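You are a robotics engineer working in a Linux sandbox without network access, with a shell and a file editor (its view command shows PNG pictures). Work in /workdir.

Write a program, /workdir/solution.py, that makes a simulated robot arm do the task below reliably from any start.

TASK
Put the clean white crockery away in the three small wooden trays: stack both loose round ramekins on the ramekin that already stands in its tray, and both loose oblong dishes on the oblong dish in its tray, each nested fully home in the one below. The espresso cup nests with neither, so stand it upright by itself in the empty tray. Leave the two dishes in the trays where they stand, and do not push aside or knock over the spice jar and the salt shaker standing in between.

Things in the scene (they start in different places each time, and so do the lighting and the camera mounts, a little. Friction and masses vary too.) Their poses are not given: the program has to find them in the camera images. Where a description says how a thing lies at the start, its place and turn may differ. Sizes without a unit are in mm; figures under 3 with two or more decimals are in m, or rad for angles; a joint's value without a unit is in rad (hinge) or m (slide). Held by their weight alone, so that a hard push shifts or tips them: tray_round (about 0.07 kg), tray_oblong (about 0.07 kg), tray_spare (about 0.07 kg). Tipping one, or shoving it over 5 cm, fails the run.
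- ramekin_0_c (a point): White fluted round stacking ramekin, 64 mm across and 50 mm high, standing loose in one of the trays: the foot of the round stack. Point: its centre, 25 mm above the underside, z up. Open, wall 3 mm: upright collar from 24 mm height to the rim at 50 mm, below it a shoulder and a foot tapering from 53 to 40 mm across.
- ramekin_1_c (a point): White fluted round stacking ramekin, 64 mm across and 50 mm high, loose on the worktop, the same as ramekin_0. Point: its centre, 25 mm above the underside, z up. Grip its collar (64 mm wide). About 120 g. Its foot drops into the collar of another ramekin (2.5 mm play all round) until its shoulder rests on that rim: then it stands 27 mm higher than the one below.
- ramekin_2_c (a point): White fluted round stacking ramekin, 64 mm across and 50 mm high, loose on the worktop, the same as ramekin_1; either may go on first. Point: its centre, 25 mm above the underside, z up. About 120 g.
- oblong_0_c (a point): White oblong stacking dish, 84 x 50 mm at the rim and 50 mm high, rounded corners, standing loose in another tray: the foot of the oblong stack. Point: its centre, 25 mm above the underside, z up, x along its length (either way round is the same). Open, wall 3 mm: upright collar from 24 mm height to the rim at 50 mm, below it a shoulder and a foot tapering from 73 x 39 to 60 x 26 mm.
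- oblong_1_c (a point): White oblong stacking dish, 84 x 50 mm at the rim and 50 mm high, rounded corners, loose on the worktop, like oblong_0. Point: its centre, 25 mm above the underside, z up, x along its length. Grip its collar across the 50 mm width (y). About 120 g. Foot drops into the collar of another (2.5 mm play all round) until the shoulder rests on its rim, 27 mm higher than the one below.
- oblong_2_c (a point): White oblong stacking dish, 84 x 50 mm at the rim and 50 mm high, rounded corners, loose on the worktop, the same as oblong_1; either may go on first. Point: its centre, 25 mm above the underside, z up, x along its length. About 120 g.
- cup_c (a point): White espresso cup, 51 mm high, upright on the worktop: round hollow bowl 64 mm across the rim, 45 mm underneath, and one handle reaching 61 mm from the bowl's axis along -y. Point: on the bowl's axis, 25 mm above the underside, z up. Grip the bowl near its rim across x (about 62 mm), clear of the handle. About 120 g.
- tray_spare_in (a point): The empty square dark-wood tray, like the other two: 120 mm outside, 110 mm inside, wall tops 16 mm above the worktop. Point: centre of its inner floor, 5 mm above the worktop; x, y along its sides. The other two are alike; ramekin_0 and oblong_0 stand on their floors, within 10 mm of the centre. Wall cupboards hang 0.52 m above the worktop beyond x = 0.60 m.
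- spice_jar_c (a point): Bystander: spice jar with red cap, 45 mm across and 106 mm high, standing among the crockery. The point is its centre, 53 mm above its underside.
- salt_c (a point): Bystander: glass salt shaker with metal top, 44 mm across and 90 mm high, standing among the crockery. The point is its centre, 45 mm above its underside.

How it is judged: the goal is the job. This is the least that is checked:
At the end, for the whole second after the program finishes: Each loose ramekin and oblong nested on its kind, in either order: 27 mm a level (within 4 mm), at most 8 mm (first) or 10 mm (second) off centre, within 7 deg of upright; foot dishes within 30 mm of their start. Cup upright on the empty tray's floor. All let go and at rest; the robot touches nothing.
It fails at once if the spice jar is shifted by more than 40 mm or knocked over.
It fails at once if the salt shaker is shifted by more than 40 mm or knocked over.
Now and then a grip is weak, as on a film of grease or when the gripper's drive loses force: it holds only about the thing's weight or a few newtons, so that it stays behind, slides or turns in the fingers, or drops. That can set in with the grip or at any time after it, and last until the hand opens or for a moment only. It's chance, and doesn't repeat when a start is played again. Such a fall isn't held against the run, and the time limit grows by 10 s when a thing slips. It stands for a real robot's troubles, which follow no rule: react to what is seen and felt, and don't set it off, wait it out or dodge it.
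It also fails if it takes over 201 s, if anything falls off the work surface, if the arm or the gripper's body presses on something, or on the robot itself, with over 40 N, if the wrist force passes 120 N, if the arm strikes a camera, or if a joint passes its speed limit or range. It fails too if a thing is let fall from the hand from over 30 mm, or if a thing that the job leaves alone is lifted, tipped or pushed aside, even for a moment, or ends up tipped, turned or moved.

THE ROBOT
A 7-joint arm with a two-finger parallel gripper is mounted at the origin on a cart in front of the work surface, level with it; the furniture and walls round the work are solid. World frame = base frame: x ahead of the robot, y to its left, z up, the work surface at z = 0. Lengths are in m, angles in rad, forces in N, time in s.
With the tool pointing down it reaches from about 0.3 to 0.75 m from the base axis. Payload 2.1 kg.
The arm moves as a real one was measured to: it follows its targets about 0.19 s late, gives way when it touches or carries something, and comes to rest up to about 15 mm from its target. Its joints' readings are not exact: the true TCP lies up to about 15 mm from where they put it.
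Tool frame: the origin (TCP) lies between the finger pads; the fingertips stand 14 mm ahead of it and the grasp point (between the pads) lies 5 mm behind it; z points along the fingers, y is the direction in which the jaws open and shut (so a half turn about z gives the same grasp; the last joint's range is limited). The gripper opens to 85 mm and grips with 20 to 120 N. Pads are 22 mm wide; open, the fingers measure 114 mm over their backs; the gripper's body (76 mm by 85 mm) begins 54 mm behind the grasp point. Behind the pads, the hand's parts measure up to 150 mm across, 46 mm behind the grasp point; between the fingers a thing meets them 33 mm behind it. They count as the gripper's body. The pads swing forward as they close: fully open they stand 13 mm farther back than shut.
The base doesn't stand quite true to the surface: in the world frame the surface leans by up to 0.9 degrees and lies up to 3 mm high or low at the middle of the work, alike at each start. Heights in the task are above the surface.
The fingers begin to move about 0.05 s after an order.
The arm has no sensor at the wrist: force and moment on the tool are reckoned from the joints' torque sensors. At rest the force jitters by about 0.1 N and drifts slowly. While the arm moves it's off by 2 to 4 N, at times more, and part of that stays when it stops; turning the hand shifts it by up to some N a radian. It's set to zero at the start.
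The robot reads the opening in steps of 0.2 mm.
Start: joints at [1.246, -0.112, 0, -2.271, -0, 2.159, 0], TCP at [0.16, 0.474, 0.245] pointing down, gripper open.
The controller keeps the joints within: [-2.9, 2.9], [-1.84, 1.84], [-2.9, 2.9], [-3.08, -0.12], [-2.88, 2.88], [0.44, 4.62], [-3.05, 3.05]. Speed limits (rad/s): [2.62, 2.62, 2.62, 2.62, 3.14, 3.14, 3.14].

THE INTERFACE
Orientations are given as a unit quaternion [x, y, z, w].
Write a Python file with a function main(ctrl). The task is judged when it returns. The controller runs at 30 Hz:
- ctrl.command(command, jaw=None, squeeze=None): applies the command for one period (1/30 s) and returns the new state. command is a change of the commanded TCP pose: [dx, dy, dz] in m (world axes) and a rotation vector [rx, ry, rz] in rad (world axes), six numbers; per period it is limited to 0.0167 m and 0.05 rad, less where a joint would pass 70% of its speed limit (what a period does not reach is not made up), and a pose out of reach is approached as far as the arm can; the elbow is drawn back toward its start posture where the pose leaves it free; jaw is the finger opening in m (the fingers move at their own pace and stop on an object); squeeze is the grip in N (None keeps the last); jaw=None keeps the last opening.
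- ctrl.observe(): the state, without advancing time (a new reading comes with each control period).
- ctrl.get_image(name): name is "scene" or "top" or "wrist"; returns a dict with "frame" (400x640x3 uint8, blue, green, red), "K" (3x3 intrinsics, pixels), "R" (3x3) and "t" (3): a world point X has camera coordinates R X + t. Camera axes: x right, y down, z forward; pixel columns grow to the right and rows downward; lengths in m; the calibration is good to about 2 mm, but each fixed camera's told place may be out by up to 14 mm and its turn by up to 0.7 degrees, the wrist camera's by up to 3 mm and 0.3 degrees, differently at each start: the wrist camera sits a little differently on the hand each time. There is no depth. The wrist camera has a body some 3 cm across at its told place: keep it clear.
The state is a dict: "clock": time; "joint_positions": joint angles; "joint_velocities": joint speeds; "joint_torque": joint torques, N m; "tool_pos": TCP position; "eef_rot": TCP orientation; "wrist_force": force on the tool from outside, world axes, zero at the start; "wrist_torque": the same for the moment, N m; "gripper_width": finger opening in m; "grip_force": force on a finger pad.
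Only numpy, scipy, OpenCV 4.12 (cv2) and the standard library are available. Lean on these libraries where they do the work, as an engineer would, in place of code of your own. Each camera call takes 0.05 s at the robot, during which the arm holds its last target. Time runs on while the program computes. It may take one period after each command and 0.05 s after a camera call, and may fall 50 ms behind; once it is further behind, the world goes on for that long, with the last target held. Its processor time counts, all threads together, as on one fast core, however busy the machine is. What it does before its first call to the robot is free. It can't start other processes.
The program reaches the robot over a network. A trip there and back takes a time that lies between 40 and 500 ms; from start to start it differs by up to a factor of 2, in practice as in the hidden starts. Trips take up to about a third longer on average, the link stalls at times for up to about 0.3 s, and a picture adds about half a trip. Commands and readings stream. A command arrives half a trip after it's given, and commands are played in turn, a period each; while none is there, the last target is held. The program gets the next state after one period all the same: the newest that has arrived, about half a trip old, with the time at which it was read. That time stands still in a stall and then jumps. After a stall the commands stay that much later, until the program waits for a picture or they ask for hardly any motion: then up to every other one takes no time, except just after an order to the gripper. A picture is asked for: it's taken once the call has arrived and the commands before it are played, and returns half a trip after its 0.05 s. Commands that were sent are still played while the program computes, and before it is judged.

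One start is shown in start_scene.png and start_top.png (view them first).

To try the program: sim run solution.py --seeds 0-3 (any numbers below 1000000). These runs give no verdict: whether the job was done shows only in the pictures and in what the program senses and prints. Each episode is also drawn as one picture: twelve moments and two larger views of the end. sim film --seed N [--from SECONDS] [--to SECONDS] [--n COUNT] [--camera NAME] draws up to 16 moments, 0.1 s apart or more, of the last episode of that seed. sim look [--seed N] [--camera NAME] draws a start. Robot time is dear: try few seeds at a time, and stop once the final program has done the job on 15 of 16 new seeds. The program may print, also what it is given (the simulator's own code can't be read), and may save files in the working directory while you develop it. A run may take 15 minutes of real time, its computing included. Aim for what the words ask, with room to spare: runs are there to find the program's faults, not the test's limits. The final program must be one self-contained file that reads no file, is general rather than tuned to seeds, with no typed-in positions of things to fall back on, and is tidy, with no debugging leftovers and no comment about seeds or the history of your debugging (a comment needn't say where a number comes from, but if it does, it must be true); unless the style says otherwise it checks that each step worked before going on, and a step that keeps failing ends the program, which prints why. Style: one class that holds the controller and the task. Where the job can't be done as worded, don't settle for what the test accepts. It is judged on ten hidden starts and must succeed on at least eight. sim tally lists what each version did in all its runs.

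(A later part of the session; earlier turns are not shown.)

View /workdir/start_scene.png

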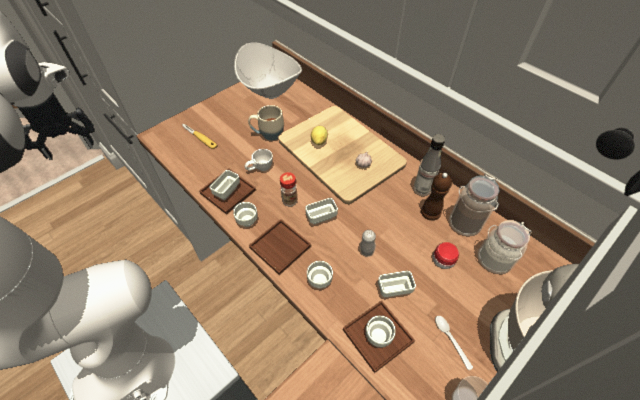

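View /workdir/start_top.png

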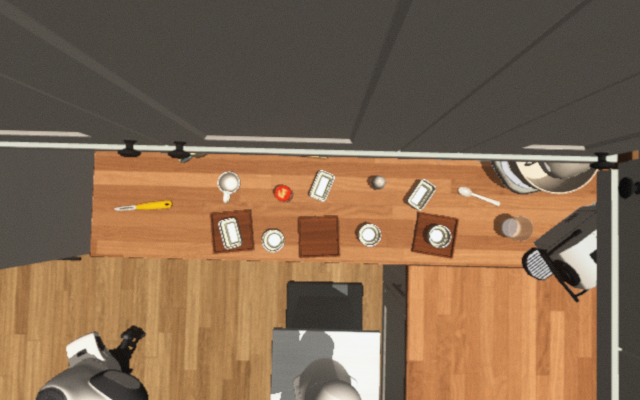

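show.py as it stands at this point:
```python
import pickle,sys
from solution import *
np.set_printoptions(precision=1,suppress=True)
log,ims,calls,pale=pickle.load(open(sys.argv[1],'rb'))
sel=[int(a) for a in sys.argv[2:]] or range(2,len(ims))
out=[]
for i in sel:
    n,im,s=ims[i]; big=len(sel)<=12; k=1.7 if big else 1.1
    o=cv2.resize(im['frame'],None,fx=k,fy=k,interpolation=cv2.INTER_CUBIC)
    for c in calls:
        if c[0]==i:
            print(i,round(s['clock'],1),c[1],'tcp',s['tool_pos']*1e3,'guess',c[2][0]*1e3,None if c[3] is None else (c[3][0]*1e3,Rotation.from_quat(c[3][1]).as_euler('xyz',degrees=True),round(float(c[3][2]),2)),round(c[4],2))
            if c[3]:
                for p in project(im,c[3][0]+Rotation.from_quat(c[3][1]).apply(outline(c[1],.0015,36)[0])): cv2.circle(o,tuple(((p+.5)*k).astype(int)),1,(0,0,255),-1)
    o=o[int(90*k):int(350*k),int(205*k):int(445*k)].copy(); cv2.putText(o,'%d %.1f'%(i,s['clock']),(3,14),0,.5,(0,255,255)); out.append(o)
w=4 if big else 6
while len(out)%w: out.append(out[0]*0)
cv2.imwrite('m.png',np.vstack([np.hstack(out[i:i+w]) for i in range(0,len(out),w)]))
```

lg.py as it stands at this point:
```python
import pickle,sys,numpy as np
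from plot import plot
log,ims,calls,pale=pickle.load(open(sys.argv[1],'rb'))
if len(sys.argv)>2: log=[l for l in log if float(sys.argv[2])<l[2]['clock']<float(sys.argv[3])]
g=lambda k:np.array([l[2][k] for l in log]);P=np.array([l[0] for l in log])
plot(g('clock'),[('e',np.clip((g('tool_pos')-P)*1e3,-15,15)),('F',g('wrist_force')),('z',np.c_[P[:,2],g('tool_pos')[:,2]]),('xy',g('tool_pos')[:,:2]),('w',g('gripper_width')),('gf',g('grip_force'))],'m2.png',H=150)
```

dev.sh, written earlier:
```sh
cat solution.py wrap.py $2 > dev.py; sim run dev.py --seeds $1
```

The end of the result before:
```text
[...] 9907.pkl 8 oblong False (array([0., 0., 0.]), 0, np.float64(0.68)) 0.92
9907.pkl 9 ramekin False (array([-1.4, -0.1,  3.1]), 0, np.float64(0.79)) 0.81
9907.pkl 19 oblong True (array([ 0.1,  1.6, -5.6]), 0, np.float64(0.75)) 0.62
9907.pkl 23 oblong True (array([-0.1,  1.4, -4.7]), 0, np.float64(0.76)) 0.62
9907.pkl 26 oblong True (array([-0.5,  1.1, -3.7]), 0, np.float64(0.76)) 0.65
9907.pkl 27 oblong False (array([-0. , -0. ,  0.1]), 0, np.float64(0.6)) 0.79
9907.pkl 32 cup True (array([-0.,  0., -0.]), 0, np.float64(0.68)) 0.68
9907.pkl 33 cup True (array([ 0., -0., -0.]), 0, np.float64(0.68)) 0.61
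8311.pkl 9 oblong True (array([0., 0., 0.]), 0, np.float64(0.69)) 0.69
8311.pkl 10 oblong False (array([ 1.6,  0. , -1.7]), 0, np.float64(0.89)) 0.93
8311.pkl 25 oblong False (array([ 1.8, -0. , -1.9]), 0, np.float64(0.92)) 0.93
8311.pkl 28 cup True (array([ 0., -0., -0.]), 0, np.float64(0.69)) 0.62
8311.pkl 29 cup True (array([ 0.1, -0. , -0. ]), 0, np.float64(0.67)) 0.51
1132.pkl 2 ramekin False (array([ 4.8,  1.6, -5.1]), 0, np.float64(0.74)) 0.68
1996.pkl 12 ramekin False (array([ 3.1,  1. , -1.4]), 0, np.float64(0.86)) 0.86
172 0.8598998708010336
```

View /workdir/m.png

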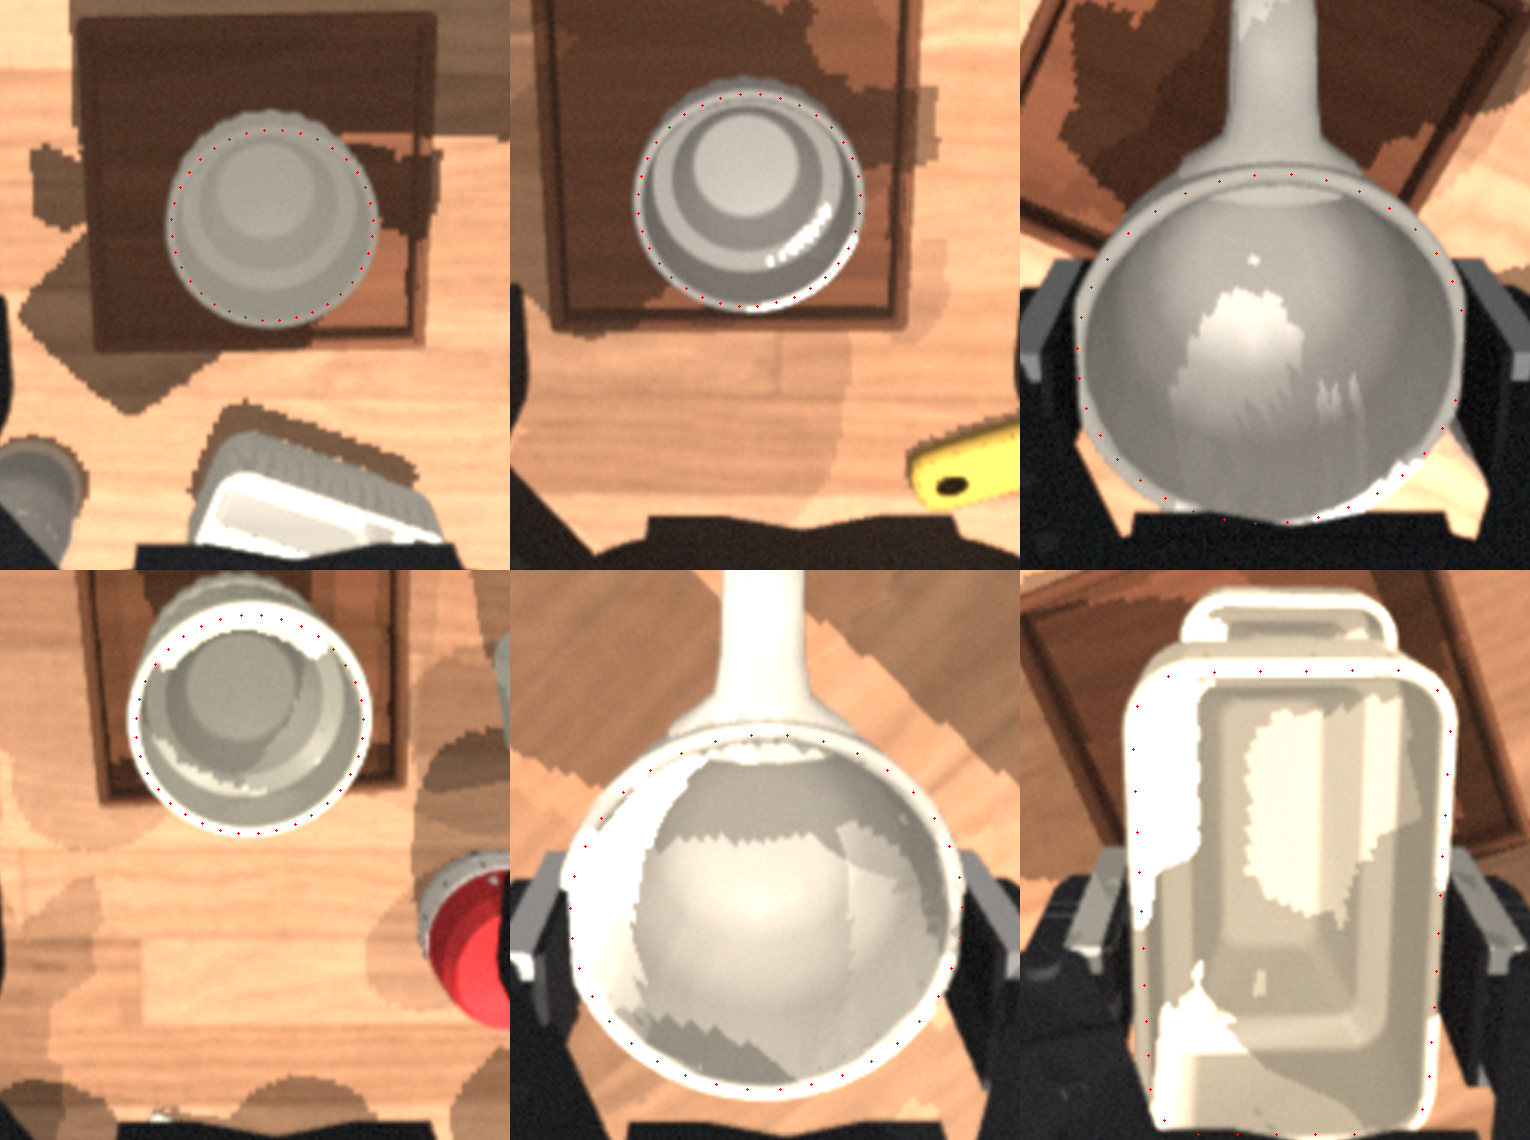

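```bash
cd /workdir; bash dev.sh 3,14,16,20
```

```text
seed 3: ran (104.97 s, 2.5 s of it while the program computed)
  peaks (forces smoothed over 0.04 s; joint_speed as a share of its limit): {'wrist_N': 11.11, 'joint_speed': 0.52}
  printed:
      18.6 s    grasp miss [ 2.9  1.2 -2.4]
      20.6 s    hold [ 3.  -0.2 -7.8] expected [ 2.2  2.2 -8.6] 54
      28.6 s    seat [ 0.8  0.6 -0.4]
      31.0 s    placed [ 0.9  0.  -0.1] 0.0
      31.0 s  oblong put away
      36.6 s    grasp miss [ 1.6  0.  -1.9]
      38.6 s    hold [-0.7 -0.3 -7.7] expected [ 0.6 -1.5 -9.1] 55
      45.3 s    seat [ 0.1 -0.  -0.3]
      47.7 s    placed [ 0.2 -0.7 -0.1] 0.0
      47.7 s  oblong put away
      54.0 s    grasp miss [ 3.2 -1.5 -2.5]
      55.9 s    hold [  0.4  -1.2 -12.4] expected [  0.5   3.3 -11.5] 54
      64.3 s    seat [ 1.7 -2.4  3.1]
      66.8 s    placed [ -2.9 -14.2   3. ] 0.0
      66.8 s  cup put away
      73.5 s    grasp miss [ 1.2  0.4 -1.7]
      75.4 s    hold [ -0.4  -0.1 -10.6] expected [  0.9  -0.8 -10.3] 57
      82.2 s    seat [ 1.3 -0.2  0.1]
      84.7 s    placed [0.5 0.1 0.7] 0.0
      84.7 s  ramekin put away
      91.1 s    grasp miss [ 0.7  1.9 -0.8]
      93.0 s    hold [  1.1  -0.4 -11.8] expected [  1.8  -0.4 -11.2] 57
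     100.8 s    seat [ 2.4 -0.1 -0.3]
     103.2 s    placed [-1.1 -1.  -0.1] 0.0
     103.2 s  ramekin put away
     103.4 s  all crockery is put away
    /workdir/d/r222897381.pkl trip 0.26 supports [0.72, 0.82, 0.94, 0.92, 0.61, 0.6, 0.81, 0.82, 0.71, 0.64, 0.74, 0.92, 0.82, 0.67, 0.69, 0.67, 0.93, 0.89, 0.69, 0.81, 0.92, 0.85, 0.86, 0.78, 0.6, 0.74, 0.51, 0.53, 0.54, 0.68, 0.69, 0.5, 0.51, 0.65] cpu 3.6
seed 14: ran (111.47 s, 1.35 s of it while the program computed)
  peaks (forces smoothed over 0.04 s; joint_speed as a share of its limit): {'wrist_N': 11.23, 'joint_speed': 0.51}
  printed:
      16.0 s    grasp miss [ 2.8 -0.7 -2.4]
      17.7 s    hold [ 1.8 -0.9 -8.1] expected [ 0.2  2.8 -8.7] 53
      24.3 s    seat [ 0.7 -0.3  0.5]
      26.7 s    placed [-0.7 -0.1  0.4] 0.0
      26.7 s  oblong put away
      32.3 s    grasp miss [ 2.7  1.  -2.3]
      34.0 s    hold [  0.6  -0.9 -12.2] expected [  2.5  -1.2 -11.8] 54
      40.9 s    seat [ 0.9 -2.4  0.9]
      43.1 s    placed [13.8 -2.2 -0.4] 0.0
      43.1 s  cup put away
      49.4 s    grasp miss [ 2.6 -0.5 -1.9]
      51.1 s    hold [ 1.  -0.7 -8.7] expected [ 0.6 -2.4 -9.2] 15
      51.1 s  the oblong slips as it is lifted
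      58.1 s    grasp miss [ 2.3  1.1 -2. ]
      59.8 s    hold [-1.2 -0.7 -8.6] expected [-1.1 -2.1 -9. ] 17
      59.8 s  the oblong slips as it is lifted
      66.9 s    grasp miss [ 2.1  1.3 -2.2]
      68.6 s    hold [-1.5 -0.7 -8. ] expected [-1.3 -2.  -8.9] 54
      77.0 s    seat [ 2.4 -1.5  0.8]
      79.2 s    placed [1.1 0.1 0.6] 0.0
      79.2 s  oblong put away
      84.8 s    grasp miss [ 1.  -0.3 -1.9]
      86.7 s    hold [ 0.5 -0.8 -9.9] expected [  0.9   0.3 -10.1] 57
      92.5 s    seat [ 1.4  0.  -0.2]
      94.6 s    placed [ 0.7 -0.8  0.8] 0.0
      94.6 s  ramekin put away
      99.8 s    grasp miss [ 1.3  0.8 -1.5]
     101.5 s    hold [ -0.5  -0.7 -11. ] expected [  1.1  -0.9 -10.5] 56
     107.7 s    seat [ 1.6 -0.8  0.7]
     109.8 s    placed [-1.   0.   0.3] 0.0
     109.8 s  ramekin put away
     110.0 s  all crockery is put away
    /workdir/d/r222863241.pkl trip 0.16 supports [0.93, 0.93, 1.0, 1.0, 0.97, 0.92, 0.74, 0.72, 1.0, 0.92, 0.92, 0.69, 0.79, 0.92, 0.81, 0.93, 0.74, 0.86, 0.94, 0.75, 0.86, 0.94, 0.79, 0.82, 0.99, 0.92, 0.96, 0.97, 0.94, 0.94, 0.82, 0.88, 0.94, 0.94, 0.97] cpu 2.0
seed 16: ran (115.53 s, 1.42 s of it while the program computed)
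  peaks (forces smoothed over 0.04 s; joint_speed as a share of its limit): {'wrist_N': 16.25, 'joint_speed': 0.49}
  printed:
      17.7 s    grasp miss [ 2.4  1.  -2.4]
      19.7 s    hold [-0.2  0.4 -9. ] expected [ 1.4 -2.1 -9.6] 57
      27.8 s    seat [ 1.2 -0.1  2.1]
      30.2 s    placed [2.1 0.1 0.7] 0.0
      30.2 s  ramekin put away
      36.5 s    grasp miss [-12.8  -2.8 -30.4]
      36.5 s  the hand is blocked on its way to the cup
      42.9 s    grasp miss [-10.5  -3.9 -25.3]
      42.9 s  the hand is blocked on its way to the cup
      49.1 s    grasp miss [ 1.   0.2 -1.6]
      51.0 s    hold [  1.3   1.1 -10.5] expected [  0.3   0.8 -12.4] 54
      58.0 s    seat [-0.9 -2.2 -1.4]
      60.4 s    placed [ 3.7  5.9 -1. ] 0.0
      60.4 s  cup put away
      66.2 s    grasp miss [ 1.3 -0.5 -2.6]
      68.1 s    hold [ -1.    0.1 -10.5] expected [ 0.5  1.3 -9.4] 57
      76.7 s    seat [1.  0.  0.9]
      79.1 s    placed [-0.3 -0.2  0.9] 0.0
      79.1 s  ramekin put away
      84.8 s    grasp miss [ 0.8 -0.2 -1.7]
      86.8 s    hold [ 0.8  0.4 -8. ] expected [ 0.6  0.5 -9.3] 54
      93.3 s    seat [1.8 0.  0.4]
      95.8 s    placed [ 1.5 -0.8  0.7] 0.0
      95.8 s  oblong put away
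     102.0 s    grasp miss [ 0.7 -1.3 -2.1]
     103.9 s    hold [-0.6  0.4 -8.4] expected [-1.   1.  -8.9] 55
     111.3 s    seat [2.  0.4 0.5]
     113.8 s    placed [ 0.1 -0.2  0.6] 0.0
     113.8 s  oblong put away
     114.0 s  all crockery is put away
    /workdir/d/r222967262.pkl trip 0.27332 supports [0.96, 0.97, 0.81, 0.89, 0.78, 0.93, 0.96, 0.74, 0.65, 0.92, 0.89, 0.92, 0.89, 0.92, 0.9, 0.74, 0.67, 0.92, 0.86, 0.9, 0.83, 0.78, 0.62, 0.83, 0.92, 0.88, 0.81, 0.74, 0.79, 0.97, 0.9, 0.78, 0.69] cpu 1.7
seed 20: ran (102.42 s, 1.32 s of it while the program computed)
  peaks (forces smoothed over 0.04 s; joint_speed as a share of its limit): {'wrist_N': 10.69, 'joint_speed': 0.54}
  printed:
      16.4 s    grasp miss [ 2.2 -0.8 -2.3]
      18.2 s    hold [ 1.2  0.  -9.5] expected [ 2.1  0.7 -9.8] 57
      27.2 s    seat [1.7 0.6 1.4]
      29.7 s    placed [ 2.1 -1.3  0.5] 0.0
      29.7 s  ramekin put away
      35.6 s    grasp miss [ 3.1  0.3 -2.1]
      37.4 s    hold [  1.   -0.2 -11.9] expected [  2.2  -2.  -12. ] 54
      45.5 s    seat [-1.2  0.4 -1.9]
      47.8 s    placed [-7.3  6.5 -1.6] 0.0
      47.8 s  cup put away
      53.5 s    grasp miss [ 0.6 -0.7 -2. ]
      55.3 s    hold [ -0.8   0.3 -10. ] expected [  0.4   0.8 -10. ] 57
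      63.3 s    seat [1.8 0.3 2. ]
      65.6 s    placed [-1.  -0.6  0.2] 0.0
      65.6 s  ramekin put away
      70.9 s    grasp miss [ 0.2 -0.3 -1.7]
      72.7 s    hold [-0.1 -0.1 -5.3] expected [ 0.1  0.5 -9.3] 55
      80.8 s    seat [ 0.8 -0.5 -0.5]
      83.1 s    placed [ 1.   0.1 -0.5] 0.0
      83.1 s  oblong put away
      89.0 s    grasp miss [ 1.8  1.3 -2. ]
      90.8 s    hold [ 1.5 -0.1 -5.7] expected [ 1.8 -1.2 -9. ] 55
      98.5 s    seat [ 1.4 -0.7 -0.1]
     100.7 s    placed [ 1.2 -0.9  2.7] 0.0
     100.7 s  oblong put away
     100.9 s  all crockery is put away
    /workdir/d/r222907318.pkl trip 0.2 supports [0.88, 0.89, 0.86, 0.83, 0.88, 0.9, 0.85, 0.88, 0.92, 0.88, 0.89, 0.79, 0.82, 0.9, 0.89, 0.89, 0.85, 0.78, 0.9, 1.0, 0.88, 0.65, 0.75, 0.78, 0.99, 0.86, 0.72, 0.75, 0.86] cpu 1.5
seed 3 drawn, picture: /workdir/pics/film_16_3.png
seed 14 drawn, picture: /workdir/pics/film_16_14.png
seed 16 drawn, picture: /workdir/pics/film_16_16.png
seed 20 drawn, picture: /workdir/pics/film_16_20.png
4 run
```

```bash
cd /workdir; sim film --seed 16 --from 33 --to 44 --n 12 --camera scene; python3 show.py d/r222967262.pkl 2 4 11 12 13 14 15 16 | cut -c1-200; cp m.png a.png; python3 show.py d/r222897381.pkl | tail -12| cut -c1-200; python3 lg.py d/r222863241.pkl 46 70
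```

View /workdir/a.png

View /workdir/m.png

View /workdir/m2.png

```text
picture: /workdir/pics/part_0_16.png
2 4.9 oblong tcp [426.  -33.8 169.5] guess [432. -34.  55.] (array([456.5, -26.9,  63. ]), array([ 0. ,  0. , 29.7]), 0.96) 0.11
4 9.5 ramekin tcp [ 492.6 -322.1  150.6] guess [ 494.5 -322.9   63. ] (array([ 489.3, -331.4,   60.9]), array([0., 0., 0.]), 0.81) 0.06
11 33.0 cup tcp [449.3 140.5 152. ] guess [452.  143.8  59.9] (array([451.2, 149.5,  55.6]), array([   0.,    0., -108.]), 0.92) 0.04
12 34.9 cup tcp [448.3 148.8  82.3] guess [451.2 149.5  55.6] (array([449. , 150. ,  56.5]), array([   0.,    0., -108.]), 0.89) 0.03
13 39.2 cup tcp [456.7 147.9 149.8] guess [449.  150.   56.5] (array([450.7, 150.1,  55.7]), array([   0.,    0., -108.]), 0.92) 0.05
14 41.2 cup tcp [449.3 146.7  82.8] guess [450.7 150.1  55.7] (array([449. , 150.3,  56.5]), array([   0.,    0., -108.]), 0.89) 0.04
15 45.5 cup tcp [456.3 148.3 150.3] guess [449.  150.3  56.5] (array([450.7, 150.1,  55.8]), array([   0.,    0., -108.]), 0.92) 0.05
16 47.4 cup tcp [449.2 146.3  82.9] guess [450.7 150.1  55.8] (array([449. , 150.4,  56.6]), array([   0.,    0., -108.]), 0.9) 0.03
22 71.8 ramekin tcp [494.5 169.6  81. ] guess [496.2 174.6  54.6] (array([493.9, 175.6,  56.7]), array([0., 0., 0.]), 0.86) 0.03
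23 75.4 ramekin tcp [498.1 178.8  66.2] guess [499.3 179.1  76.3] (array([497.8, 179.1,  76.6]), array([ 0. ,  0. , -0.3]), 0.78) 0.05
24 78.3 ramekin tcp [457.6 -24.8 116.5] guess [457.6 -25.2 125.8] (array([458.1, -25. , 124.3]), array([ 0. ,  0. , 28.8]), 0.6) 0.04
25 84.7 ramekin tcp [458.9 -26.4 111. ] guess [455.2 -27.2  87.6] (array([454.3, -26.8,  88.3]), array([ 0. ,  0. , 29.8]), 0.74) 0.05
26 87.3 ramekin tcp [600.5 201.8 147.4] guess [603.  201.6  54.2] (array([602.4, 201.3,  57.5]), array([0., 0., 0.]), 0.51) 0.05
26 87.3 ramekin tcp [600.5 201.8 147.4] guess [603.  201.6  54.2] (array([602.5, 201.4,  57.4]), array([0., 0., 0.]), 0.53) 0.06
26 87.3 ramekin tcp [600.5 201.8 147.4] guess [603.  201.6  54.2] (array([602.5, 201.6,  57.1]), array([ 0. ,  0. , -0.9]), 0.54) 0.39
27 89.5 ramekin tcp [600.  199.4  84.7] guess [602.4 201.3  57.5] (array([600.5, 201.8,  58.5]), array([0., 0., 0.]), 0.68) 0.03
28 93.0 ramekin tcp [606.9 201.4  68.2] guess [607.4 203.3  79.3] (array([607.1, 202.7,  80. ]), array([0. , 0. , 0.2]), 0.69) 0.05
29 96.6 ramekin tcp [449.7 -25.3 146.8] guess [450.6 -26.1 159.2] (array([451.2, -26.1, 157. ]), array([  0. ,   0. , -61.1]), 0.5) 0.05
29 96.6 ramekin tcp [449.7 -25.3 146.8] guess [450.6 -26.1 159.2] (array([451.2, -26.1, 156.9]), array([  0. ,   0. , -61.4]), 0.51) 0.35
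30 103.2 ramekin tcp [460.3 -29.1 138.7] guess [456.7 -26.9 114.9] (array([453.2, -27.9, 115.2]), array([  0. ,   0. , -59.8]), 0.65) 0.04
```

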